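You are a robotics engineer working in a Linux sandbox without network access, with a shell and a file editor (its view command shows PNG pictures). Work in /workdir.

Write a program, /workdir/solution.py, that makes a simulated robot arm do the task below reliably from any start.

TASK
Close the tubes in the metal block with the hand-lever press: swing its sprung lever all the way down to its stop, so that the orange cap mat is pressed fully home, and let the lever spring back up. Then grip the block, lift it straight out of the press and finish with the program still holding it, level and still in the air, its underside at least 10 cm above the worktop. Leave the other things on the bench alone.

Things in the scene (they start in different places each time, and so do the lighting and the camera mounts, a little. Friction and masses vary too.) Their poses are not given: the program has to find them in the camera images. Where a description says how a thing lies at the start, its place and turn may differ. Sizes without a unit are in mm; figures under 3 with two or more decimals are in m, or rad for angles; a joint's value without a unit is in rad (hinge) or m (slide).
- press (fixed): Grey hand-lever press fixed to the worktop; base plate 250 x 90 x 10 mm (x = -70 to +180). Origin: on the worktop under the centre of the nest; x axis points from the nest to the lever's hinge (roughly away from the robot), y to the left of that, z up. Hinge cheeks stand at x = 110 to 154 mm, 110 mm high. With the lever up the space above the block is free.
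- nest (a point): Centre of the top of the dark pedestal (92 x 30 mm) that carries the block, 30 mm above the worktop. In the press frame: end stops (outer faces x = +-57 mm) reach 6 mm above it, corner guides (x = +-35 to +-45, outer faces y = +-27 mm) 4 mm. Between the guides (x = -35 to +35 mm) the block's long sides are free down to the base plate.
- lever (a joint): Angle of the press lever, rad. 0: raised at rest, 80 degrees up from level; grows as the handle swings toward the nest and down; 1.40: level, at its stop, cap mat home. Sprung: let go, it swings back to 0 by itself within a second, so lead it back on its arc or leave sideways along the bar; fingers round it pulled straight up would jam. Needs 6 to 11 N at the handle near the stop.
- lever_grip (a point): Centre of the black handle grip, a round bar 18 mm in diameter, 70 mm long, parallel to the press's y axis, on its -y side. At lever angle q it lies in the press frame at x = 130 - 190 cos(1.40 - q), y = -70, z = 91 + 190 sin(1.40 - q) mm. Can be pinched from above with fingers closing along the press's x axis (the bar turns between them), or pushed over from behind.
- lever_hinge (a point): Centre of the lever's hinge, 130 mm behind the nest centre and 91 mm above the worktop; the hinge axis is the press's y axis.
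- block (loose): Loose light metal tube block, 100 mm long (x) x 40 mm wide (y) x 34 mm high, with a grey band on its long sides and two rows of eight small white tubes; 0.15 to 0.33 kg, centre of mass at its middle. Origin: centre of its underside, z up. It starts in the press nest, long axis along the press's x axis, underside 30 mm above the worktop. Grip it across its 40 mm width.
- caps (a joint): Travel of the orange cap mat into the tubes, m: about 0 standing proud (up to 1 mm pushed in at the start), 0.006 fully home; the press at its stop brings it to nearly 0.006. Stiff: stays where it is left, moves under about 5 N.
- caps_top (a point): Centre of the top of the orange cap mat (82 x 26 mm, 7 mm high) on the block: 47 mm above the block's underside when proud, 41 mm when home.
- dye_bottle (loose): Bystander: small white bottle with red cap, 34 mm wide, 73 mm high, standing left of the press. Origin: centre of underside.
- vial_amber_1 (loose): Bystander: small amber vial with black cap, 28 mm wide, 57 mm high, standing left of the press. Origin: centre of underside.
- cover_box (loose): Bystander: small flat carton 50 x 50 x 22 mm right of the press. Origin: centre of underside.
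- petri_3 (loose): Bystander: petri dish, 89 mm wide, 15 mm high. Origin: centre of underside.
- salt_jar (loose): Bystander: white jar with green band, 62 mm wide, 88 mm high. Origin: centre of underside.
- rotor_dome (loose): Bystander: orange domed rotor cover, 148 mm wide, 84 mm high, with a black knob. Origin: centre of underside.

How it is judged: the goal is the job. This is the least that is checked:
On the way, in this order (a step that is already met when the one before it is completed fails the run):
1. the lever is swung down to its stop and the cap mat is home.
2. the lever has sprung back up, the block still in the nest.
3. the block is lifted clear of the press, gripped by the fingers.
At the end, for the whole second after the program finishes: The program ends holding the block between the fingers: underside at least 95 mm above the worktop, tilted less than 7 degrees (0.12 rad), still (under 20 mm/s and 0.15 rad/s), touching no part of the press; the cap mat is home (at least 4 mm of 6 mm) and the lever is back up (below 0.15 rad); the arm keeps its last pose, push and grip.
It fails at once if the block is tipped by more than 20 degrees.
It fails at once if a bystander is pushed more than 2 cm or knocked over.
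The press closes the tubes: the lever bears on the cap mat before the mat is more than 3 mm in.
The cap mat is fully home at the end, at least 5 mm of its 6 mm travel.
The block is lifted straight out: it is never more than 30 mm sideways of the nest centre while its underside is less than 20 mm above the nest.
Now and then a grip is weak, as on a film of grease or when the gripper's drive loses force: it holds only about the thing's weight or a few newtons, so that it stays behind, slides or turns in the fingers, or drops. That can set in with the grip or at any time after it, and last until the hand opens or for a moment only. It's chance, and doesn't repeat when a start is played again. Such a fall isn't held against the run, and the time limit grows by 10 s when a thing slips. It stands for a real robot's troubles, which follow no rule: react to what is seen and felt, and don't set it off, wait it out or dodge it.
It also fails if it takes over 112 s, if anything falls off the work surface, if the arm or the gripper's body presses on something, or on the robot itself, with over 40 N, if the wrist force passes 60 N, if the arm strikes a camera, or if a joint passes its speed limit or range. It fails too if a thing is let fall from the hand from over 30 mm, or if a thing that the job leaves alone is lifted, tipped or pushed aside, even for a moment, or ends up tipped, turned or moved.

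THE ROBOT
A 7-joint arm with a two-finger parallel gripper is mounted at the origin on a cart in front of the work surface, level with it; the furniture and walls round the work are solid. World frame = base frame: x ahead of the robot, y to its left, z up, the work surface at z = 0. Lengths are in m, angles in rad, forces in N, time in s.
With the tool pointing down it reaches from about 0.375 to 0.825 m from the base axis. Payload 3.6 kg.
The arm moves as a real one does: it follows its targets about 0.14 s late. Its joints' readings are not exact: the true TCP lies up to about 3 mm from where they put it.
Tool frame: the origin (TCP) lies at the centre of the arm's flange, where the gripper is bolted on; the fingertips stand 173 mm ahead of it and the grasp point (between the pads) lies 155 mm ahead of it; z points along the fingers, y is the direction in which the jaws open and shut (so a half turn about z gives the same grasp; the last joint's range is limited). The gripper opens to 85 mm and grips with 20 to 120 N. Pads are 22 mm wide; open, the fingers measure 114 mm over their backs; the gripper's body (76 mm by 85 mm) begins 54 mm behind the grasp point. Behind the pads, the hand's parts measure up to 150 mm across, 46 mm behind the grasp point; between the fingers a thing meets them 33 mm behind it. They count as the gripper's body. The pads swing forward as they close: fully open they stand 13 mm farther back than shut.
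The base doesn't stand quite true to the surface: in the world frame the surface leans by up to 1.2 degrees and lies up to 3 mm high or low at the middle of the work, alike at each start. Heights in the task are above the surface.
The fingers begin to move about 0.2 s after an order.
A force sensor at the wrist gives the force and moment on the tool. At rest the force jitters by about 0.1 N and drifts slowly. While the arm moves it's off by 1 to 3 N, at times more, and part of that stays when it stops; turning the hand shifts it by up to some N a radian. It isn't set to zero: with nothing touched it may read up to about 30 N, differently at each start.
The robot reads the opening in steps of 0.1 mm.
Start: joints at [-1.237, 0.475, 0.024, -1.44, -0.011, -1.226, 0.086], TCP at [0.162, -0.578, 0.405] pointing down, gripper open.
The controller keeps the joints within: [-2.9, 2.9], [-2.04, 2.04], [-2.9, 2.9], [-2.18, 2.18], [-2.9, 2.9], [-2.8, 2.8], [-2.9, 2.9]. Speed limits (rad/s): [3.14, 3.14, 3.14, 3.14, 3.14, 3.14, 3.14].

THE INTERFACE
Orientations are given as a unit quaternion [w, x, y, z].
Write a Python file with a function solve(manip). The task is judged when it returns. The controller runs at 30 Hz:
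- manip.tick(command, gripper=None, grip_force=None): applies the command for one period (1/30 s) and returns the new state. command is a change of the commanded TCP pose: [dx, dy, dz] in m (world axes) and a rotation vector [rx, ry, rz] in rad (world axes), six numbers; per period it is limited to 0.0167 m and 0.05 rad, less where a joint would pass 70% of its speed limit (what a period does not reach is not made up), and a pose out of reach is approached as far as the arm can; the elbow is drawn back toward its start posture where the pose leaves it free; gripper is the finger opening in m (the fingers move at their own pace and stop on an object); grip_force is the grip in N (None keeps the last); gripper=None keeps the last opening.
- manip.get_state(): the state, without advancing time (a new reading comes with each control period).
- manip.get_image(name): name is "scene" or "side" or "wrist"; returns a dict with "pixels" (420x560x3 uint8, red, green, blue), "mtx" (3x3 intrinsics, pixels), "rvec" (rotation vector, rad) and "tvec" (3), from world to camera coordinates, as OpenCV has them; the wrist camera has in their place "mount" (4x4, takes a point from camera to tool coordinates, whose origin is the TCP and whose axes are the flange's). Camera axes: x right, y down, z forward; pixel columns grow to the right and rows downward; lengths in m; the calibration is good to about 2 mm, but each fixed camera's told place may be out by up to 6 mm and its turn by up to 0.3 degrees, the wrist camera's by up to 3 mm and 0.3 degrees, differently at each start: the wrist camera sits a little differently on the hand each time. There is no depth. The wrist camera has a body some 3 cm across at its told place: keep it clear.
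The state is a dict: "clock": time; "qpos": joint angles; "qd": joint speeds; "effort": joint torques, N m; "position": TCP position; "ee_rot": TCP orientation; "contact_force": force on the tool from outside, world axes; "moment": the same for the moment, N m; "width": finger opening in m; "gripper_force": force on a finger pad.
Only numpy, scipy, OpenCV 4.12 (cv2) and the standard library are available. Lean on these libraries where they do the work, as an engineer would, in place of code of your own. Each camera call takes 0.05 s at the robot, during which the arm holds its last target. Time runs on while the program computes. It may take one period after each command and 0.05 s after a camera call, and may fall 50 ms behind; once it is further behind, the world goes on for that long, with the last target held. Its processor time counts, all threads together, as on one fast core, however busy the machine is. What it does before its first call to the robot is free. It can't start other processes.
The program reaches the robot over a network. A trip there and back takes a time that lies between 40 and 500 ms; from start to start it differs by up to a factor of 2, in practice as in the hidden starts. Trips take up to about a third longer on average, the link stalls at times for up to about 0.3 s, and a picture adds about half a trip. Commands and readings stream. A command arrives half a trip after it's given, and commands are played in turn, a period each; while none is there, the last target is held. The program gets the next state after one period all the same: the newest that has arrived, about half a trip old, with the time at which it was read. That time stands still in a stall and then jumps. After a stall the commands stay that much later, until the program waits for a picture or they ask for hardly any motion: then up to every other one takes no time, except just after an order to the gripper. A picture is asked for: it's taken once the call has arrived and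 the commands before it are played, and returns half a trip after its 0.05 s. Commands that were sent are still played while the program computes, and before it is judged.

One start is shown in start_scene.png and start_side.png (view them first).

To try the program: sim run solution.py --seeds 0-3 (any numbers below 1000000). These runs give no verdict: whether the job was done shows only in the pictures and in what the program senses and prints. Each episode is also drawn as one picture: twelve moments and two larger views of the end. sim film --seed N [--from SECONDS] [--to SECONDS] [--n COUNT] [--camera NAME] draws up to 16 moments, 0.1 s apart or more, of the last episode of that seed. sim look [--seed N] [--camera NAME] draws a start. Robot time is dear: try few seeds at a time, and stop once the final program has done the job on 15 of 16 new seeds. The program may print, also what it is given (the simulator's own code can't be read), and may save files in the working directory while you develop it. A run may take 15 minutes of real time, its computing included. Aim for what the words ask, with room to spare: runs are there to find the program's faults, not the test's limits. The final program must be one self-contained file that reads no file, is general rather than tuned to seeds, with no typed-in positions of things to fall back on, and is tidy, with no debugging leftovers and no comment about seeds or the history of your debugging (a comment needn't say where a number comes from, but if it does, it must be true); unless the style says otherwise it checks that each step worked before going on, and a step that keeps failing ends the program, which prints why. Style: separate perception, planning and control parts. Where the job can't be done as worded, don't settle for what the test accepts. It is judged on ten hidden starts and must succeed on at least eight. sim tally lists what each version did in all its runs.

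View /workdir/start_scene.png

View /workdir/start_side.png

```bash
cd /workdir; ls -la; sim --help; sim run --help; sim film --help; sim look --help; nproc; python3 -c "import matplotlib; print(1)"
```

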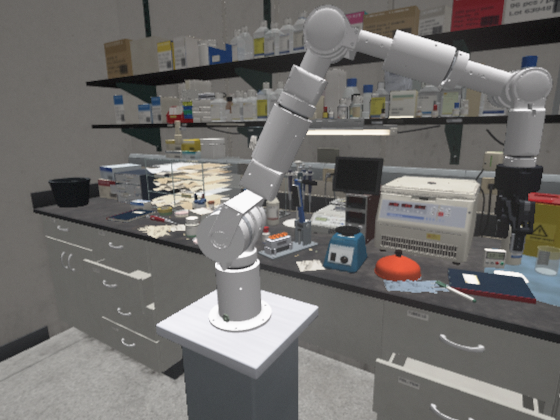

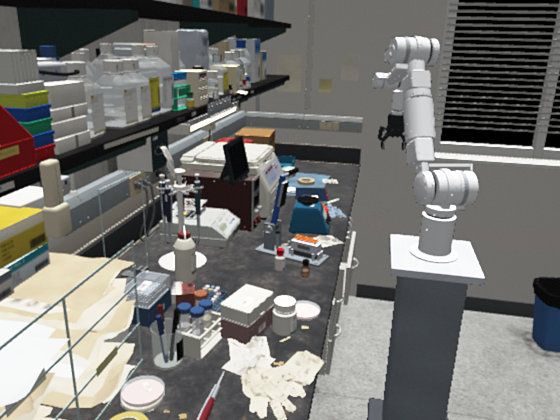

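```text
total 704
drwxr-xr-x  3 agent agent   4096 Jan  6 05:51 .
drwxr-xr-x 23 root  root    4096 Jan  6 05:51 ..
drwxr-xr-x  2 agent agent   4096 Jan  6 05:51 pics
-rw-r--r--  1 agent agent 341016 Jan  1  1970 start_scene.png
-rw-r--r--  1 agent agent 363042 Jan  1  1970 start_side.png
usage: sim [-h] {run,look,film,tally} ...

positional arguments:
  {run,look,film,tally}

options:
  -h, --help            show this help message and exit
usage: sim run [-h] [--seeds SEEDS] [--film] program

positional arguments:
  program

options:
  -h, --help     show this help message and exit
  --seeds SEEDS
  --film
usage: sim film [-h] [--seed SEED] [--from START] [--to STOP] [--n N]
                [--camera CAMERA]

options:
  -h, --help       show this help message and exit
  --seed SEED
  --from START
  --to STOP
  --n N
  --camera CAMERA
usage: sim look [-h] [--seed SEED] [--camera CAMERA]

options:
  -h, --help       show this help message and exit
  --seed SEED
  --camera CAMERA
4
Traceback (most recent call last):
  File "<string>", line 1, in <module>
    import matplotlib; print(1)
    ^^^^^^^^^^^^^^^^^
ModuleNotFoundError: No module named 'matplotlib'
```

```bash
cd /workdir; mkdir -p data; cat > probe0.py <<'E'
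import numpy as np, pickle, time, cv2
def solve(manip):
    s=manip.get_state(); print(s)
    d={'state':s}
    for n in ['scene','side','wrist']:
        im=manip.get_image(n); d[n]=im
        print(n,{k:np.round(v,4).tolist() for k,v in im.items() if k!='pixels'}, manip.get_state()['clock'])
        if 'rvec' in im:
            R=cv2.Rodrigues(np.array(im['rvec'],float))[0]; print(-R.T@np.array(im['tvec']))
    pickle.dump(d,open('data/p0_%d.pkl'%int(time.time()*1000),'wb'))
E
sim run probe0.py --seeds 0-3; ls data pics
```

```text
seed 0: ran (2.78 s)
  peaks (forces smoothed over 0.04 s; joint_speed as a share of its limit): {'wrist_N': 0.21, 'joint_speed': 0.0}
  printed:
    {'clock': 0.0, 'qpos': array([-1.24111045,  0.47554515,  0.02649607, -1.44041657, -0.00809857,
           -1.22621714,  0.08425448]), 'qd': array([-6.30220561e-03, -9.88715877e-04, -3.78954212e-03,  4.95774451e-04,
           -8.00039982e-04,  1.82005179e-03, -6.33406345e-05]), 'effort': array([ 5.32160358e-01, -4.80378890e+01, -2.24260469e+00,  1.90118353e+01,
           -1.22849684e+00,  1.40728418e-01,  2.15813344e-02]), 'position': array([ 0.16118594, -0.57798321,  0.4042788 ]), 'ee_rot': array([-0.0020158 ,  0.79648735, -0.60465095,  0.00103022]), 'contact_force': array([  6.08706841,  11.7998448 , -19.77115032]), 'moment': array([ 0.4026976 , -0.01436676,  0.11425248]), 'gripper_force': 0.0, 'width': 0.085455}
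    scene {'mtx': [[348.797, 0.0, 277.8311], [0.0, 348.797, 207.0895], [0.0, 0.0, 1.0]], 'rvec': [1.6264, -0.9248, 0.6654], 'tvec': [-0.1162, 0.3004, 0.9515]} 0.3417
    [-0.6407174  -0.57298603  0.51980706]
    side {'mtx': [[498.5562, 0.0, 278.1083], [0.0, 498.5562, 208.1022], [0.0, 0.0, 1.0]], 'rvec': [0.2305, -2.4614, 1.7706], 'tvec': [0.5343, 0.1381, 1.7848]} 0.8417
    [0.23168526 1.71815702 0.69595163]
    wrist {'mtx': [[429.3163, 0.0, 275.2146], [0.0, 429.3163, 210.6124], [0.0, 0.0, 1.0]], 'mount': [[0.0002, -0.9477, -0.3192, 0.082], [1.0, 0.0004, -0.0006, -0.0041], [0.0007, -0.3192, 0.9477, 0.0315], [0.0, 0.0, 0.0, 1.0]]} 1.3333
seed 1: ran (2.58 s)
  peaks (forces smoothed over 0.04 s; joint_speed as a share of its limit): {'wrist_N': 0.21, 'joint_speed': 0.0}
  printed:
    {'clock': 0.0, 'qpos': array([-1.24110619,  0.47554905,  0.02649012, -1.44042081, -0.00809737,
           -1.22620586,  0.08424606]), 'qd': array([-0.00614029, -0.00057751, -0.00167707,  0.00145365, -0.00066105,
            0.0009796 ,  0.00025388]), 'effort': array([ 5.35310531e-01, -4.80144487e+01, -2.23133610e+00,  1.90397383e+01,
           -1.20761654e+00,  1.49731126e-01,  2.12143227e-02]), 'position': array([ 0.16118615, -0.57798379,  0.4042751 ]), 'ee_rot': array([-0.00201436,  0.79648947, -0.60464817,  0.00103113]), 'contact_force': array([  1.78495773, -11.17748174,  -5.09632517]), 'moment': array([ 0.02965578, -0.0159717 ,  0.03549719]), 'gripper_force': 0.0, 'width': 0.085455}
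    scene {'mtx': [[348.797, 0.0, 277.8311], [0.0, 348.797, 207.0895], [0.0, 0.0, 1.0]], 'rvec': [1.6435, -0.904, 0.6843], 'tvec': [-0.118, 0.3035, 0.9296]} 0.2833
    [-0.62449612 -0.55459702  0.52211913]
    side {'mtx': [[498.5562, 0.0, 278.1083], [0.0, 498.5562, 208.1022], [0.0, 0.0, 1.0]], 'rvec': [0.221, -2.4867, 1.76], 'tvec': [0.5262, 0.1312, 1.804]} 0.7167
    [0.24973129 1.72318717 0.71878693]
    wrist {'mtx': [[429.3163, 0.0, 275.2146], [0.0, 429.3163, 210.6124], [0.0, 0.0, 1.0]], 'mount': [[0.0002, -0.9477, -0.3192, 0.082], [1.0, 0.0004, -0.0006, -0.0041], [0.0007, -0.3192, 0.9477, 0.0315], [0.0, 0.0, 0.0, 1.0]]} 1.125
seed 2: ran (2.54 s)
  peaks (forces smoothed over 0.04 s; joint_speed as a share of its limit): {'wrist_N': 0.21, 'joint_speed': 0.0}
  printed:
    {'clock': 0.0, 'qpos': array([-1.24110045,  0.4755492 ,  0.02649286, -1.44041697, -0.00810201,
           -1.22620244,  0.0842489 ]), 'qd': array([-4.50474681e-03, -1.35739547e-04, -2.20899924e-03, -3.11436897e-04,
           -7.97737510e-04,  4.14631519e-04, -8.83877920e-05]), 'effort': array([ 5.31737487e-01, -4.80359642e+01, -2.26636945e+00,  1.90115796e+01,
           -1.22207513e+00,  1.42319276e-01, -3.77303071e-03]), 'position': array([ 0.16119072, -0.57798448,  0.40427656]), 'ee_rot': array([-0.00201113,  0.79649155, -0.60464544,  0.0010333 ]), 'contact_force': array([ -0.45421587,  -4.31822908, -16.9479976 ]), 'moment': array([ 0.07832958, -0.25754594,  0.06273065]), 'gripper_force': 0.0, 'width': 0.085455}
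    scene {'mtx': [[348.797, 0.0, 277.8311], [0.0, 348.797, 207.0895], [0.0, 0.0, 1.0]], 'rvec': [1.6509, -0.902, 0.6887], 'tvec': [-0.1259, 0.2978, 0.959]} 0.2833
    [-0.64520833 -0.57327153  0.52849194]
    side {'mtx': [[498.5562, 0.0, 278.1083], [0.0, 498.5562, 208.1022], [0.0, 0.0, 1.0]], 'rvec': [0.222, -2.4659, 1.7516], 'tvec': [0.5648, 0.1314, 1.7861]} 0.7
    [0.25471046 1.71812621 0.71378115]
    wrist {'mtx': [[429.3163, 0.0, 275.2146], [0.0, 429.3163, 210.6124], [0.0, 0.0, 1.0]], 'mount': [[0.0002, -0.9477, -0.3192, 0.082], [1.0, 0.0004, -0.0006, -0.0041], [0.0007, -0.3192, 0.9477, 0.0315], [0.0, 0.0, 0.0, 1.0]]} 1.1167
seed 3: ran (2.76 s)
  peaks (forces smoothed over 0.04 s; joint_speed as a share of its limit): {'wrist_N': 0.21, 'joint_speed': 0.0}
  printed:
    {'clock': 0.0, 'qpos': array([-1.24110458,  0.47554843,  0.0264886 , -1.44041745, -0.00809163,
           -1.22620811,  0.08425024]), 'qd': array([-5.08270981e-03,  8.27870612e-05, -3.09105315e-03, -5.36370169e-05,
           -1.33417248e-03, -5.34564205e-04, -2.32780152e-04]), 'effort': array([ 5.55535477e-01, -4.80259544e+01, -2.25413154e+00,  1.89901727e+01,
           -1.22268453e+00,  1.55924601e-01,  2.61064086e-02]), 'position': array([ 0.16118722, -0.57798374,  0.4042765 ]), 'ee_rot': array([-0.00201588,  0.79648768, -0.60465051,  0.0010331 ]), 'contact_force': array([ 5.54780717, -0.05866992,  0.44707061]), 'moment': array([-0.00583999, -0.07311983,  0.04267683]), 'gripper_force': 0.0, 'width': 0.085455}
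    scene {'mtx': [[348.797, 0.0, 277.8311], [0.0, 348.797, 207.0895], [0.0, 0.0, 1.0]], 'rvec': [1.6642, -0.8685, 0.6969], 'tvec': [-0.1166, 0.3069, 0.9461]} 0.3583
    [-0.63557159 -0.56158844  0.53254309]
    side {'mtx': [[498.5562, 0.0, 278.1083], [0.0, 498.5562, 208.1022], [0.0, 0.0, 1.0]], 'rvec': [0.297, -2.4813, 1.7668], 'tvec': [0.5434, 0.1538, 1.7843]} 0.8333
    [0.23160124 1.71566434 0.7109467 ]
    wrist {'mtx': [[429.3163, 0.0, 275.2146], [0.0, 429.3163, 210.6124], [0.0, 0.0, 1.0]], 'mount': [[0.0002, -0.9477, -0.3192, 0.082], [1.0, 0.0004, -0.0006, -0.0041], [0.0007, -0.3192, 0.9477, 0.0315], [0.0, 0.0, 0.0, 1.0]]} 1.2667
4 run
data:
p0_1799215076689.pkl
p0_1799215076761.pkl
p0_1799215077250.pkl
p0_1799215077316.pkl

pics:
```

```bash
cd /workdir; ls . pics; cat > v0.py <<'E'
import pickle,glob,cv2,numpy as np
rows=[]
for f in sorted(glob.glob('data/p0_*')):
    d=pickle.load(open(f,'rb'))
    a=d['scene']['pixels'][150:290,220:380]; b=d['side']['pixels'][160:300,210:370]
    rows.append(np.vstack([cv2.resize(x,None,fx=3,fy=3,interpolation=cv2.INTER_CUBIC) for x in (a,b)]+[cv2.resize(d['wrist']['pixels'],(480,360))]))
cv2.imwrite('v.png',np.hstack(rows)[...,::-1])
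E
python3 v0.py
```

View /workdir/v.png

```text
.:
data
pics
probe0.py
start_scene.png
start_side.png

pics:
```

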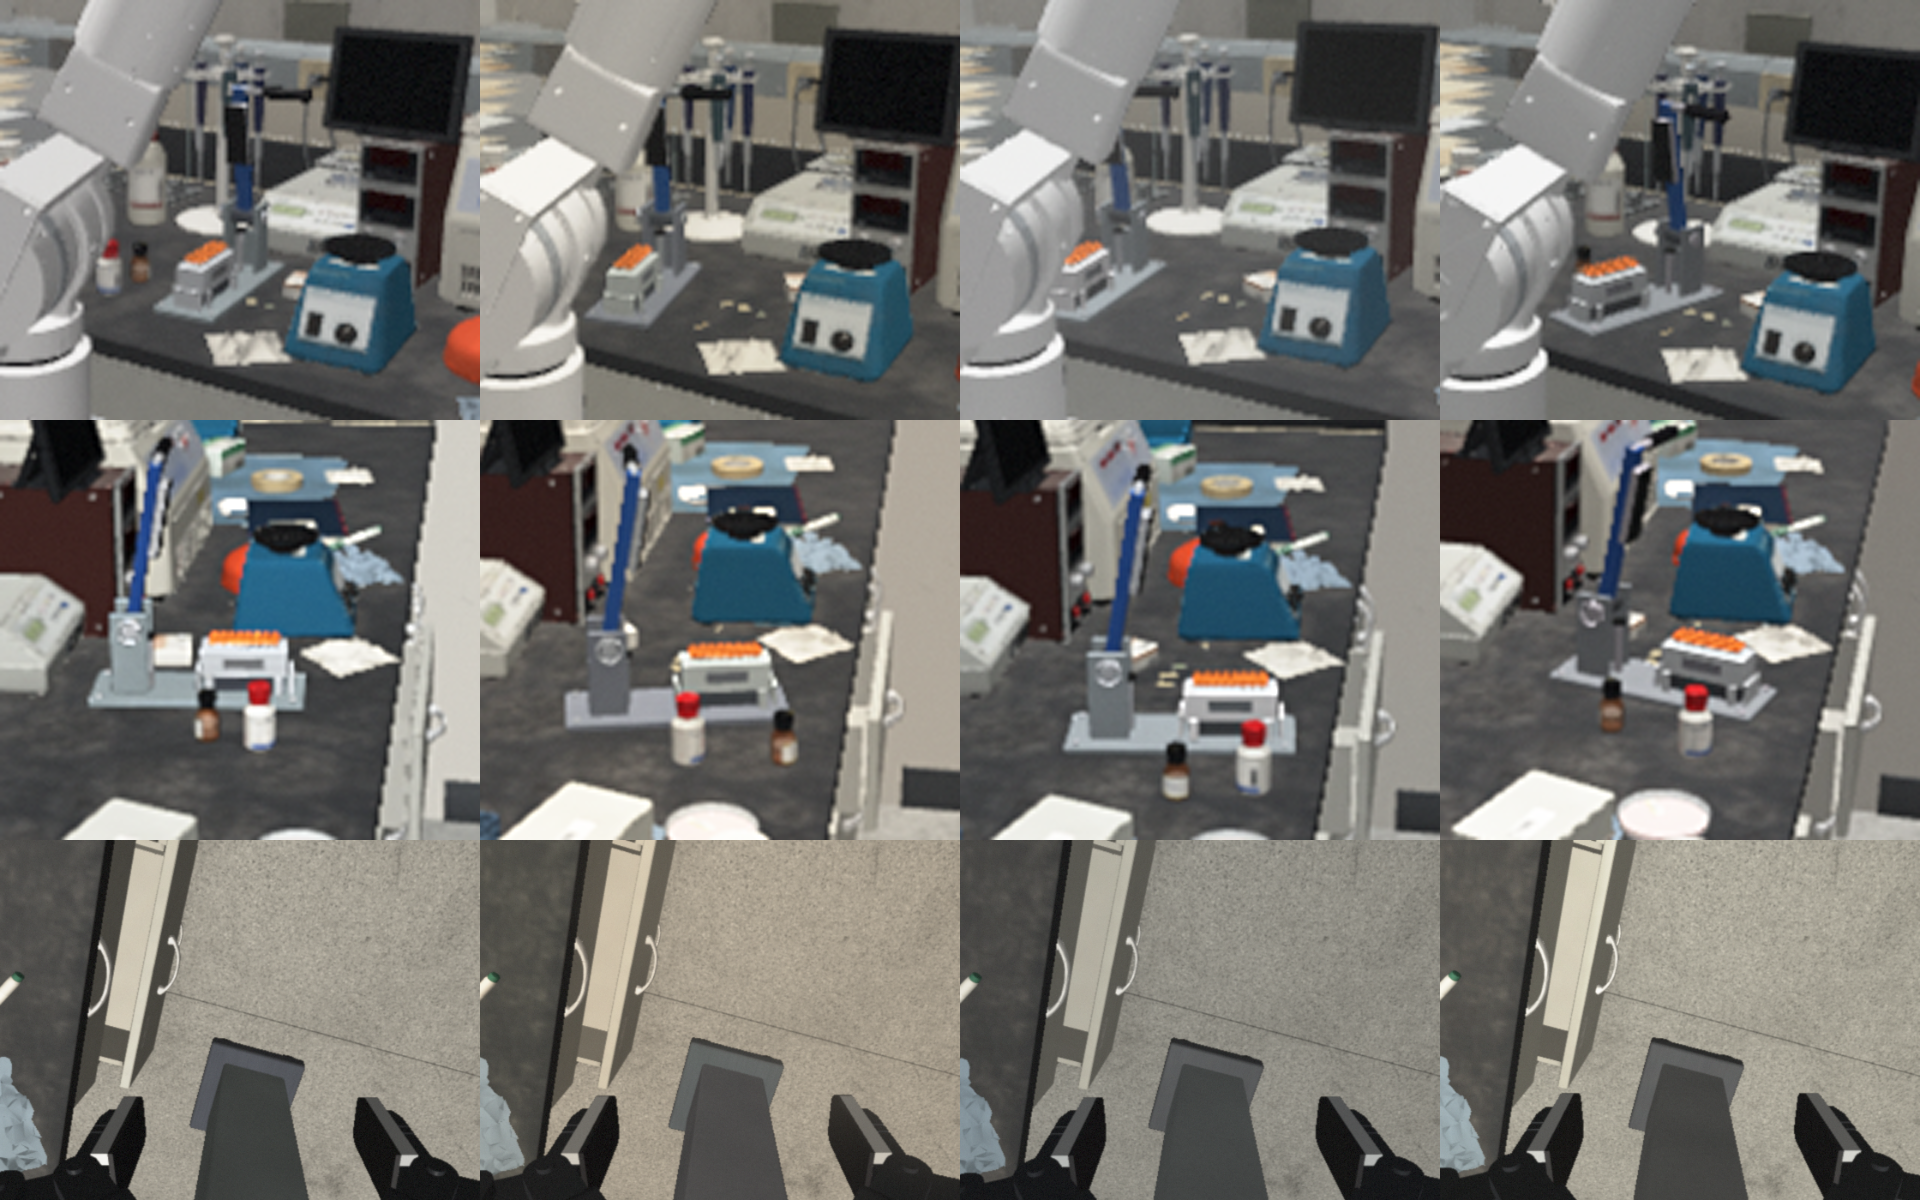

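```bash
cd /workdir; cat > v1.py <<'E'
import pickle,glob,cv2,numpy as np
np.set_printoptions(precision=3,suppress=True)
def P(im): return np.array(im['mtx'])@np.c_[cv2.Rodrigues(np.array(im['rvec'],float))[0],im['tvec']]
def tri(d,a,b):
    X=cv2.triangulatePoints(P(d['scene']),P(d['side']),np.array(a,float),np.array(b,float))[:,0]; X/=X[3]
    e=[(P(d[n])@X)[:2]/(P(d[n])@X)[2]-u for n,u in(('scene',a),('side',b))]
    return X[:3],np.abs(e).max().round(1)
D=[pickle.load(open(f,'rb')) for f in sorted(glob.glob('data/p0_*'))]
def z(i,a,b): return tri(D[i],((a[0]-480*i)/3+220,a[1]/3+150),((b[0]-480*i)/3+210,(b[1]-420)/3+160))
print('mat',z(0,(206,252),(245,637)),z(1,(633,256),(725,651)),z(2,(1085,252),(1231,680)),z(3,(1610,267),(1712,640)))
print('grip',z(0,(285,94),(170,445)))
print('vortex',z(0,(358,247),(286,537)))
print('mon',z(0,(335,30),(60,370)))
d=D[0]
cv2.imwrite('v.png',np.vstack([cv2.resize(d[n]['pixels'][a:a+250,b:b+400],None,fx=3,fy=3,interpolation=cv2.INTER_CUBIC) for n,a,b in (('scene',60,150),('side',60,50))])[...,::-1])
for n in ('scene','side'):
  for X in ([.8,0,.5],[.9,0,.5],[.8,.5,.5],[.9,.5,.5],[.8,-1.5,.5]):
    u=P(d[n])@np.r_[X,1]; print(n,X,u[:2]/u[2])
E
python3 v1.py
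```

View /workdir/v.png

```text
mat (array([0.504, 0.125, 0.064]), np.float64(0.5)) (array([0.457, 0.189, 0.07 ]), np.float64(0.6)) (array([0.432, 0.22 , 0.062]), np.float64(2.9)) (array([0.446, 0.166, 0.074]), np.float64(0.8))
grip (array([0.603, 0.06 , 0.272]), np.float64(0.3))
vortex (array([ 0.486, -0.101,  0.115]), np.float64(1.0))
mon (array([0.736, 0.049, 0.351]), np.float64(1.0))
scene [0.8, 0, 0.5] [349.948 122.911]
scene [0.9, 0, 0.5] [358.359 122.493]
scene [0.8, 0.5, 0.5] [255.274 122.519]
scene [0.9, 0.5, 0.5] [266.669 122.179]
scene [0.8, -1.5, 0.5] [1069.552  125.887]
side [0.8, 0, 0.5] [214.681  98.847]
side [0.9, 0, 0.5] [187.704  98.336]
side [0.8, 0.5, 0.5] [157.055 122.073]
side [0.9, 0.5, 0.5] [121.295 121.076]
side [0.8, -1.5, 0.5] [285.721  70.215]
```

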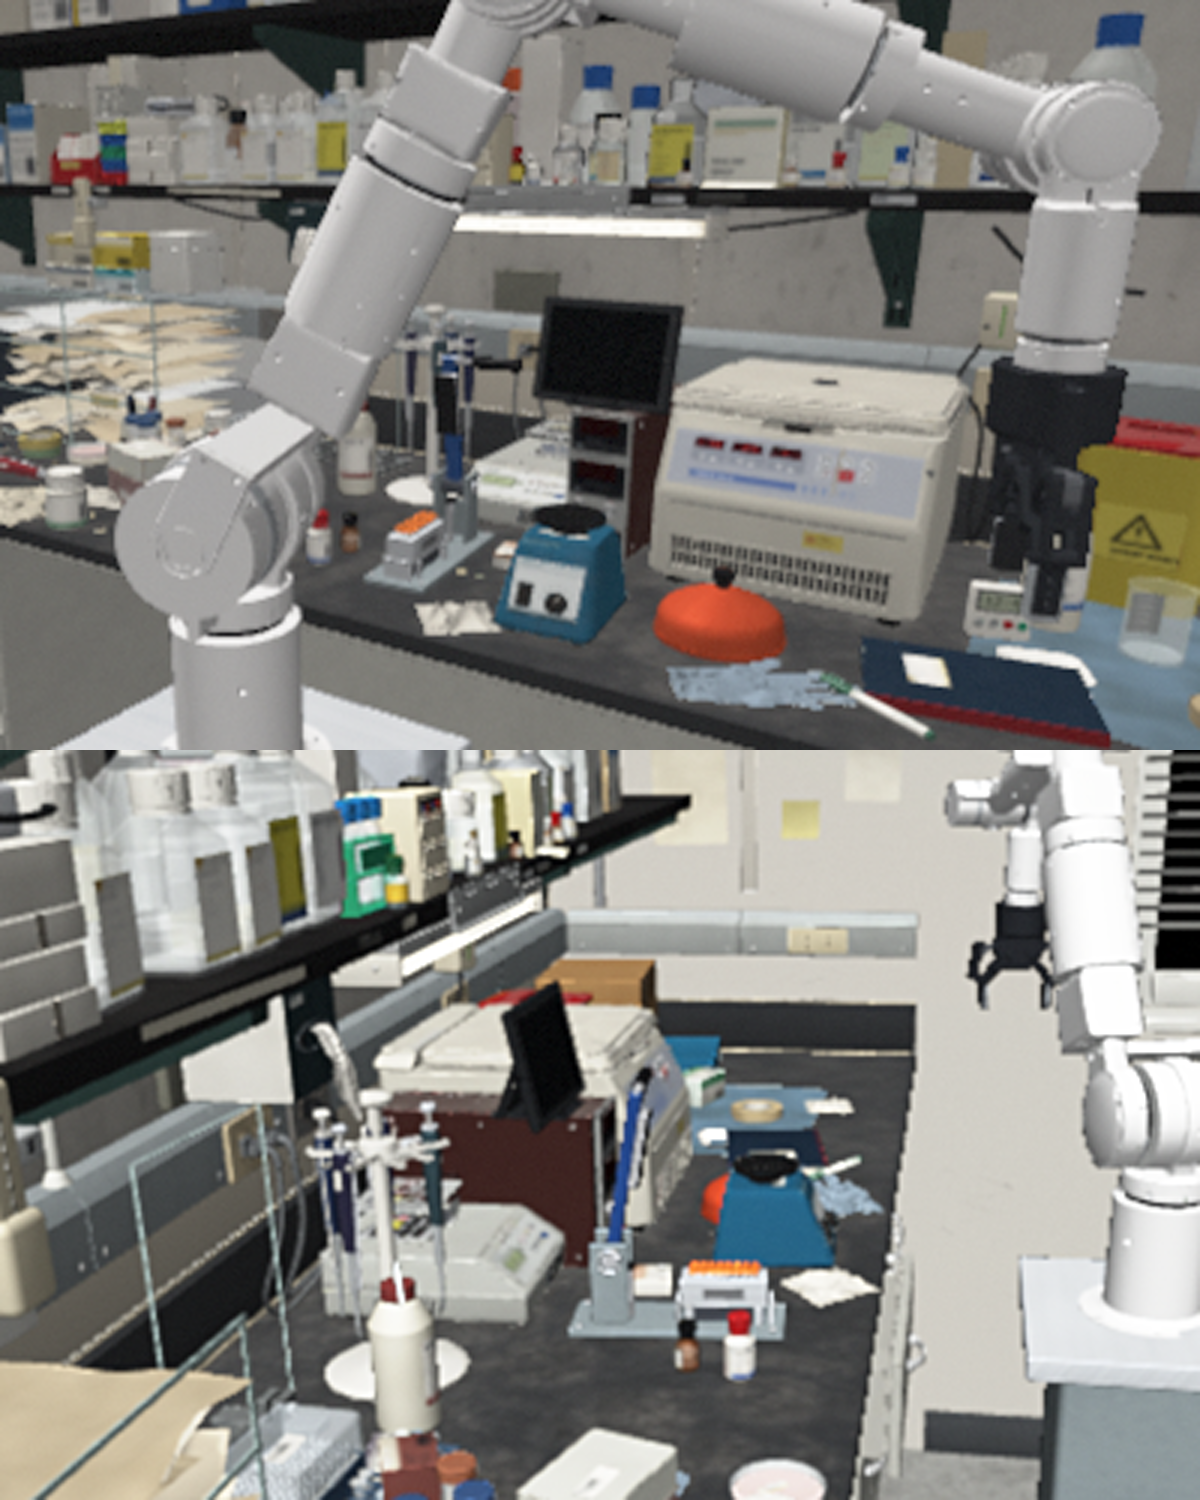

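```bash
cd /workdir; cat > v2.py <<'E'
import pickle,glob,cv2,numpy as np
np.set_printoptions(precision=3,suppress=True,linewidth=200)
for f in sorted(glob.glob('data/p0_*')):
  d=pickle.load(open(f,'rb'))
  for n in ('side','scene'):
    im=d[n]; hsv=cv2.cvtColor(im['pixels'],cv2.COLOR_RGB2HSV)
    R=cv2.Rodrigues(np.array(im['rvec'],float))[0]; c=-R.T@im['tvec']
    m=cv2.inRange(hsv,(5,130,120),(22,255,255))
    k,l,st,ce=cv2.connectedComponentsWithStats(m)
    for i in range(1,k):
        if st[i,4]<15: continue
        r=R.T@np.linalg.solve(im['mtx'],np.r_[ce[i],1]); X=c+r*(0.07-c[2])/r[2]
        if r[2]<0 and np.hypot(*X[:2])<1: print(n,st[i],X,np.median(hsv[l==i],0))
  print()
d=pickle.load(open(sorted(glob.glob('data/p0_*'))[0],'rb'));hsv=cv2.cvtColor(d['side']['pixels'],cv2.COLOR_RGB2HSV)
print(hsv[205,252:264].T, hsv[220,305])
E
python3 v2.py
```

```text
side [284 202   8  15  68] [ 0.555 -0.093  0.07 ] [  5.  206.  199.5]
side [280 230  23   5  82] [0.504 0.139 0.07 ] [ 12.  190.  246.5]
side [195 295  13   9  94] [0.659 0.635 0.07 ] [  9. 138. 170.]
scene [282 230  13   8  52] [0.499 0.124 0.07 ] [ 11.  182.5 207. ]
scene [368 255  44  26 873] [ 0.388 -0.314  0.07 ] [  6. 190. 178.]

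side [281 198   4  10  15] [ 0.545 -0.158  0.07 ] [  5. 206. 195.]
side [279 234  25   5 107] [0.46  0.183 0.07 ] [ 12. 192. 242.]
side [188 289  13   9  92] [0.654 0.616 0.07 ] [  9. 142. 194.]
scene [265 231  12   8  53] [0.467 0.196 0.07 ] [ 11. 183. 205.]
scene [381 258  44  28 917] [ 0.387 -0.339  0.07 ] [  6. 191. 189.]

side [279 200  10  15  70] [ 0.548 -0.13   0.07 ] [  5. 205. 194.]
side [288 244  25   5 100] [0.427 0.244 0.07 ] [ 11. 196. 236.]
side [187 293  13   9  71] [0.652 0.631 0.07 ] [  9. 137. 178.]
scene [256 231  11   7  36] [0.451 0.229 0.07 ] [ 10.  163.5 216.5]
scene [385 252  46  26 922] [ 0.397 -0.359  0.07 ] [  5. 176. 191.]

side [287 229  24   8  99] [0.456 0.146 0.07 ] [ 11. 195. 238.]
side [188 283  12   6  62] [0.662 0.602 0.07 ] [  9. 137. 196.]
scene [268 236  18   6  64] [0.452 0.176 0.07 ] [ 10. 179. 199.]
scene [377 264  46  26 928] [ 0.387 -0.328  0.07 ] [  6.  189.  197.5]

[[150 135 111 110 110 110 110 113 105 105  30  26]
 [ 32  21 122 166 184 190 184  54   3   7   7  21]
 [  8  24  73 129 150 145 133 150 182 154 116 171]] [101 181 135]
```

```bash
cd /workdir; cat > probe1.py <<'E'
import numpy as np, pickle, time, cv2
from scipy.spatial.transform import Rotation as Rot, Slerp
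def down(h,lean=0): return Rot.from_euler('ZY',[h,-lean])*Rot.from_euler('x',np.pi)
def solve(manip):
    s=manip.get_state(); log=[]; shots=[]
    cur=[np.array(s['position']),Rot.from_quat(np.roll(s['ee_rot'],-1))]
    def step(p,R,g=None):
        st=manip.tick(np.r_[p-cur[0],(R*cur[1].inv()).as_rotvec()],g); cur[:]=[p,R]; log.append((p,R.as_quat(),st))
    def move(p,R,T,polar=False):
        p0=cur[0]; sl=Slerp([0,1],Rot.concatenate([cur[1],R])); n=int(T*30)
        for i in range(1,n+1):
            u=i/n; u=u*u*(3-2*u); q=p0+(p-p0)*u
            if polar:
                r=np.hypot(*p0[:2])*(1-u)+u*np.hypot(*p[:2]); a=np.arctan2(p0[1],p0[0])*(1-u)+u*np.arctan2(p[1],p[0]); q=np.array([r*np.cos(a),r*np.sin(a),q[2]])
            step(q,sl(u))
    def shot(names=('wrist',),g=None):
        for i in range(24): step(*cur,g)
        d={n:manip.get_image(n) for n in names}; d['state']=manip.get_state(); shots.append(d)
        print(np.round(d['state']['qpos'],2),np.round((d['state']['position']-cur[0])*1e3,1),np.round(d['state']['contact_force'],1),d['state']['clock'])
    im=manip.get_image('side'); hsv=cv2.cvtColor(im['pixels'],cv2.COLOR_RGB2HSV)
    R=cv2.Rodrigues(np.array(im['rvec'],float))[0]; c=-R.T@im['tvec']
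    k,l,st,ce=cv2.connectedComponentsWithStats(cv2.inRange(hsv,(8,130,120),(22,255,255)))
    for i in range(1,k):
        r=R.T@np.linalg.solve(im['mtx'],np.r_[ce[i],1]); X=c+r*(0.07-c[2])/r[2]
        if st[i,2]>18 and st[i,4]>40 and r[2]<0 and np.hypot(*X[:2])<.7: N=X*[1,1,0]
    print(N)
    move(N+[-.01,-.05,.52],down(-np.pi/2),4,True); shot(('wrist','side','scene'))
    move(N+[0.05,-.10,.50],down(-np.pi/2),1.2); shot()
    move(N+[-0.02,0,.50],down(0),2); shot()
    move(N+[-0.07,0,.33],down(0,.2),2); shot(('wrist','side','scene'))
    move(N+[-0.06,0,.28],down(0,.25),1.5); shot(('wrist','side','scene'))
    pickle.dump((log,shots),open('data/p1_%d.pkl'%int(N[0]*1e5),'wb'))
E
sim run probe1.py --seeds 2-3; ls pics data
```

```text
seed 2: ran (21.62 s)
  peaks (forces smoothed over 0.04 s; joint_speed as a share of its limit): {'wrist_N': 0.84, 'joint_speed': 0.31}
  printed:
    [0.50371439 0.13978127 0.        ]
    [ 0.18  0.21  0.12 -1.52 -0.02 -1.42  1.87] [0.4 0.2 0.4] [ -0.9  -4.5 -16.7] 6.5083
    [ 0.12  0.33  0.05 -1.4  -0.02 -1.41  1.74] [0.4 1.3 0.4] [ -0.5  -4.7 -17.1] 9.0
    [ 0.26  0.21  0.14 -1.56 -0.04 -1.37  0.41] [0.1 0.1 0.8] [ -0.5  -3.3 -17.1] 12.3417
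    [ 0.49  0.26 -0.06 -2.01 -0.11 -0.69  0.51] [0.5 0.2 0.4] [ -1.   -2.9 -16.5] 16.4833
    [ 0.56  0.37 -0.15 -2.05 -0.11 -0.5   0.51] [0.5 0.2 0.4] [ -0.9  -3.  -16.8] 20.2
seed 3: ran (22.55 s)
  peaks (forces smoothed over 0.04 s; joint_speed as a share of its limit): {'wrist_N': 0.6, 'joint_speed': 0.31}
  printed:
    [0.45596589 0.14660193 0.        ]
    [ 0.21  0.12  0.12 -1.63 -0.01 -1.4   1.9 ] [0.4 0.2 0.4] [ 5.9 -0.2  0.1] 6.725
    [ 0.16  0.24  0.03 -1.53 -0.01 -1.38  1.76] [0.4 0.5 0.4] [ 5.4 -0.3  0.3] 9.325
    [ 0.34  0.13  0.1  -1.66 -0.02 -1.35  0.44] [-0.1 -0.   0.8] [ 4.3 -0.4  0. ] 12.625
    [ 0.58  0.19 -0.09 -2.12 -0.14 -0.67  0.6 ] [0.5 0.2 0.4] [ 4.1 -0.2  0.1] 17.1333
    [ 0.68  0.31 -0.22 -2.15 -0.12 -0.47  0.59] [0.5 0.2 0.4] [ 4.4 -0.1  0.2] 21.1167
seed 2 drawn, picture: /workdir/pics/film_6_2.png
seed 3 drawn, picture: /workdir/pics/film_6_3.png
2 run
data:
p0_1799215076689.pkl
p0_1799215076761.pkl
p0_1799215077250.pkl
p0_1799215077316.pkl
p1_45596.pkl
p1_50371.pkl

pics:
film_6_2.png
film_6_3.png
```

```bash
cd /workdir; cat > v3.py <<'E'
import pickle,glob,cv2,numpy as np
rows=[]
for f in sorted(glob.glob('data/p1_*')):
    log,sh=pickle.load(open(f,'rb'))
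    ims=[s['wrist']['pixels'] for s in sh]+[sh[-1]['side']['pixels']]
    rows+= [np.hstack(ims[:3]),np.hstack(ims[3:])]
cv2.imwrite('v.png',np.vstack(rows)[...,::-1])
E
python3 v3.py
```

View /workdir/v.png

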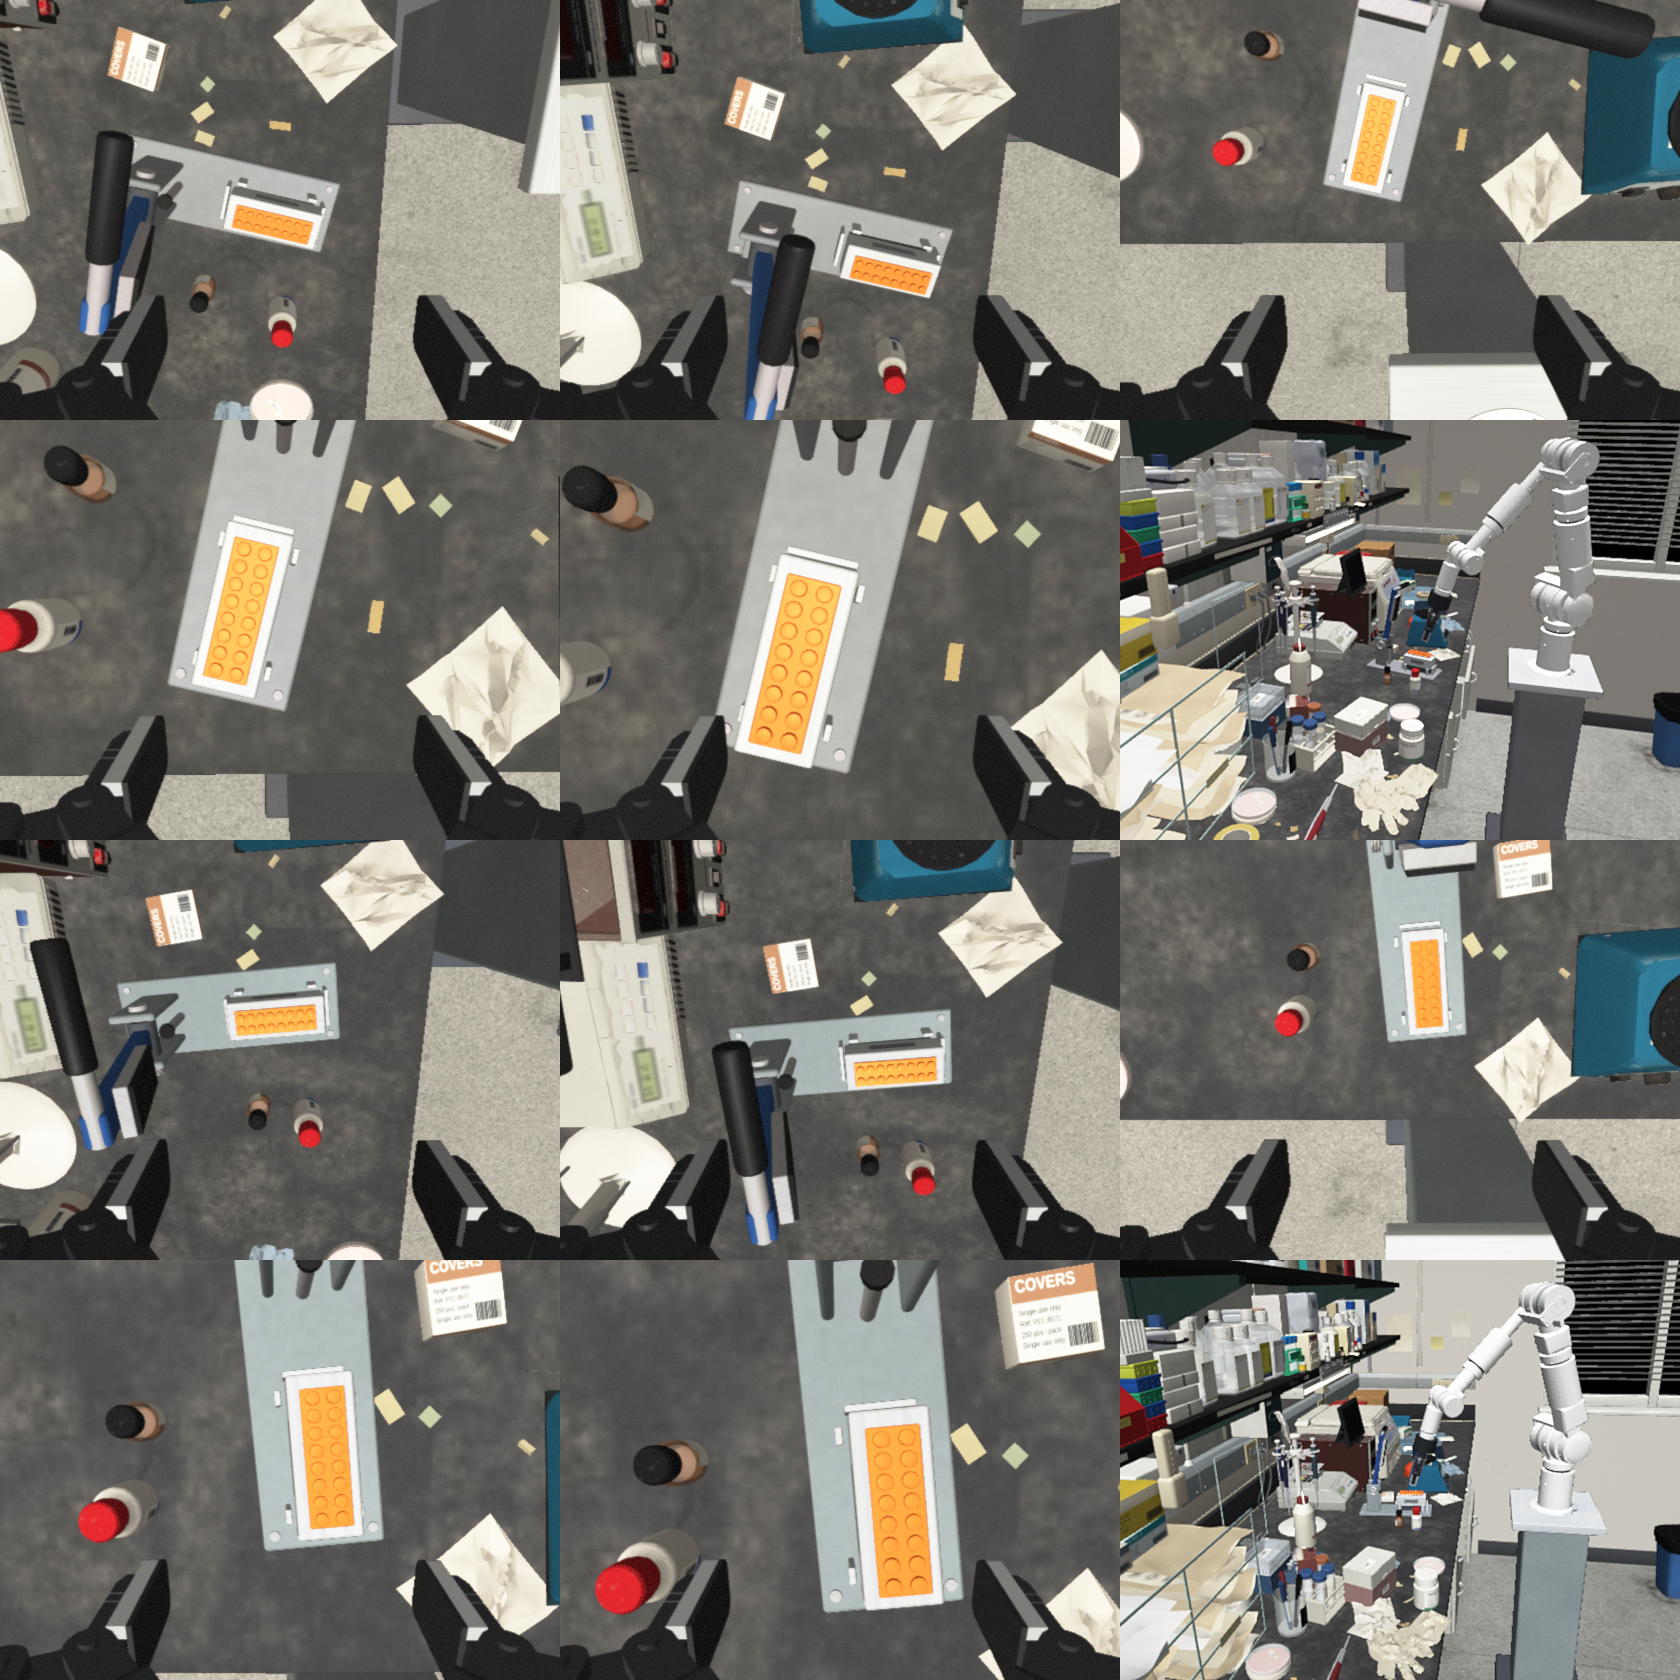

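```bash
cd /workdir; cat > kin.py <<'E'
import pickle,glob,numpy as np,itertools
from scipy.spatial.transform import Rotation as Rot
np.set_printoptions(precision=4,suppress=True,linewidth=200)
S=[l[2] for f in glob.glob('data/p1_*') for l in pickle.load(open(f,'rb'))[0]][::3]
Q=np.array([s['qpos'] for s in S]);P=np.array([s['position'] for s in S]);R=Rot.from_quat([np.roll(s['ee_rot'],-1) for s in S])
best=[]
for sg in itertools.product([1,-1],repeat=7):
    r=Rot.identity(len(Q));fr=[]
    for i,a in enumerate('zyzyzyz'): r=r*Rot.from_euler(a,sg[i]*Q[:,i:i+1]);fr.append(r)
    e=r.inv()*R; best.append(((e*e.mean().inv()).magnitude().max(),sg,e.mean().as_rotvec(),fr))
best.sort(key=lambda b:b[0]);print([b[:3] for b in best[:3]])
for b in best[:2]:
  fr=b[3]
  cols=[(0,2),(1,2),(3,2),(5,2),(0,1),(2,1),(4,1),(0,0),(2,0),(3,0),(5,0)]
  for n in (4,7,11):
    A=np.stack([fr[i].as_matrix()[:,:,k].ravel() for i,k in cols[:n]],1)
    x=np.linalg.lstsq(A,P.ravel(),rcond=None)[0];print(x,np.abs(A@x-P.ravel()).max())
log=pickle.load(open(glob.glob('data/p1_*')[0],'rb'))[0]
for p,q,s in log[105:200:2]: print(s['clock'],(s['position']-p)*1e3,s['contact_force'],np.abs(s['qd']).max().round(3))
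E
python3 kin.py
```

```text
[(np.float64(9.767441816346782e-16), (1, 1, 1, -1, 1, -1, 1), array([0.    , 0.    , 3.1412])), (np.float64(0.21160033806580725), (1, 1, 1, -1, -1, -1, 1), array([-0.0693, -0.0688,  3.0833])), (np.float64(0.39001329798021206), (1, 1, -1, -1, -1, -1, 1), array([-0.0445, -0.0707,  2.9703]))]
[0.3282 0.5033 0.3938 0.2379] 0.04666520726348149
[ 0.2478  0.4887  0.396   0.1431  0.0709 -0.0607 -0.0558] 6.661338147750939e-16
[ 0.2478  0.4887  0.396   0.1431  0.0709 -0.0607 -0.0558 -0.     -0.     -0.     -0.    ] 1.4432899320127035e-15
[-0.1454  0.5743  0.3901 -0.1684] 0.06539380693721736
[ 0.1797  0.467   0.4052  0.0559  0.0317 -0.2658  0.1823] 0.009929638502589405
[ 0.0682  0.4718  0.3881 -0.0043  0.066  -0.2204  0.105  -0.0416 -0.0017 -0.0463 -0.0447] 0.004290290342144176
3.8083 [ 13.8557 -67.6044  -9.4431] [ -0.9978  -3.4426 -16.4133] 0.467
3.875 [ 14.0131 -61.6333  -8.5466] [ -0.9137  -3.9544 -16.0691] 0.443
3.95 [ 13.5279 -54.0012  -7.3811] [  0.0359  -4.1657 -16.518 ] 0.412
4.0333 [ 12.3699 -45.0957  -5.9783] [  0.5547  -4.8525 -17.4983] 0.375
4.1 [ 11.3967 -38.9134  -4.9941] [ -0.4941  -4.9647 -17.0683] 0.345
4.1667 [ 10.0972 -32.5708  -3.9649] [ -2.2752  -4.1192 -16.8643] 0.313
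4.2083 [  9.2921 -29.0473  -3.3911] [ -0.9392  -3.8919 -16.6237] 0.282
4.275 [  7.4049 -22.1759  -2.4443] [ -0.2702  -4.2422 -16.6244] 0.25
4.3583 [  5.2031 -14.4063  -1.5279] [ -1.2275  -4.7381 -17.2044] 0.207
4.4333 [ 3.5679 -8.5163 -0.8581] [ -0.8488  -4.2927 -16.9887] 0.165
4.5 [ 2.3607 -4.8821 -0.4108] [ -1.2249  -3.7084 -16.3454] 0.127
4.5667 [ 1.4082 -2.4199 -0.1451] [ -0.3863  -4.2669 -16.8874] 0.105
4.6333 [ 0.7329 -0.8694 -0.0866] [ -0.6785  -4.5227 -16.7173] 0.082
4.7 [ 0.2684 -0.2475 -0.0921] [ -0.7252  -4.8273 -16.6107] 0.067
4.7333 [ 0.0792 -0.164  -0.1017] [ -0.2915  -4.6655 -16.56  ] 0.068
4.7333 [ 0.0792 -0.164  -0.1017] [ -0.2915  -4.6655 -16.56  ] 0.068
4.9083 [-0.7052 -0.2944  0.0022] [ -0.5096  -4.7419 -17.2849] 0.065
4.9417 [-0.7323 -0.3003  0.283 ] [ -0.4651  -4.8391 -16.9391] 0.063
5.0083 [-0.7058 -0.2599  0.8627] [ -0.466   -4.9446 -17.2507] 0.043
5.0333 [-0.6906 -0.2367  1.0395] [ -0.9716  -4.5086 -17.3937] 0.032
6.575 [-0.1002  0.601   0.5644] [ -0.6956  -4.7938 -17.016 ] 0.001
6.6333 [-1.6229  1.8707  1.0696] [ -0.8122  -4.5346 -16.9531] 0.001
6.7 [-4.0071  3.8602  1.8633] [ -0.6524  -4.7255 -16.7465] 0.001
6.7833 [-7.1382  6.4651  2.909 ] [ -0.8521  -4.9163 -16.8642] 0.0
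6.8417 [-10.8811   9.5876   4.1571] [ -0.8267  -4.4477 -16.794 ] 0.001
6.9083 [-15.0512  13.0295   5.6033] [ -0.8996  -4.5756 -16.5578] 0.026
6.9333 [-19.5156  16.7898   7.1298] [ -0.8141  -4.5912 -16.4884] 0.033
7.0 [-23.5833  20.2022   8.5011] [ -0.6002  -4.4391 -16.8218] 0.048
7.0667 [-27.0497  23.096    9.6218] [ -0.8944  -4.714  -16.8518] 0.07
7.1917 [-27.2119  24.0057   9.5477] [ -0.4907  -4.4388 -16.8024] 0.111
7.2417 [-29.3462  25.8584  10.2561] [ -0.7108  -4.9177 -16.5422] 0.123
7.3083 [-29.861   26.2411  10.4251] [ -0.7338  -4.5751 -16.5841] 0.135
7.3917 [-28.4271  24.8798   9.944 ] [ -1.2123  -4.487  -17.129 ] 0.145
7.4583 [-27.3497  23.8214   9.5852] [ -0.5134  -4.7786 -16.9692] 0.148
7.525 [-25.9876  22.233    9.0176] [  0.2732  -4.5248 -16.5966] 0.116
7.5667 [-26.0104  21.7536   9.0977] [ -0.5332  -4.7375 -16.4674] 0.12
7.6333 [-23.3626  19.5904   8.3417] [ -0.5491  -4.9158 -17.0562] 0.133
7.7083 [-18.9358  16.4888   6.8501] [ -0.8648  -4.8586 -17.3954] 0.137
7.7667 [-15.1016  13.5773   5.5421] [ -1.3312  -4.2787 -17.2306] 0.133
7.8333 [-10.9882   9.9559   4.1399] [ -0.8853  -5.8347 -17.0809] 0.123
7.9 [-7.3368  6.7211  2.9033] [ -1.5016  -5.3035 -17.0568] 0.105
7.9667 [-4.2865  3.8194  1.8887] [ -0.5879  -5.0715 -16.7287] 0.085
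8.05 [-1.5092  0.6112  0.9715] [ -0.462   -4.3698 -16.6963] 0.055
8.1083 [-0.3415 -1.4127  0.6059] [ -0.0458  -4.6067 -16.2863] 0.047
8.175 [ 0.3394 -3.4567  0.4705] [ -0.6084  -5.311  -16.972 ] 0.05
8.2583 [ 0.5819 -3.5419  0.4921] [ -0.6259  -4.431  -17.2358] 0.031
8.3083 [ 0.5901 -2.7507  0.4728] [ -0.7512  -4.319  -17.3059] 0.039
8.375 [ 0.5521 -1.7047  0.4896] [ -0.917   -4.6233 -17.1419] 0.041
```

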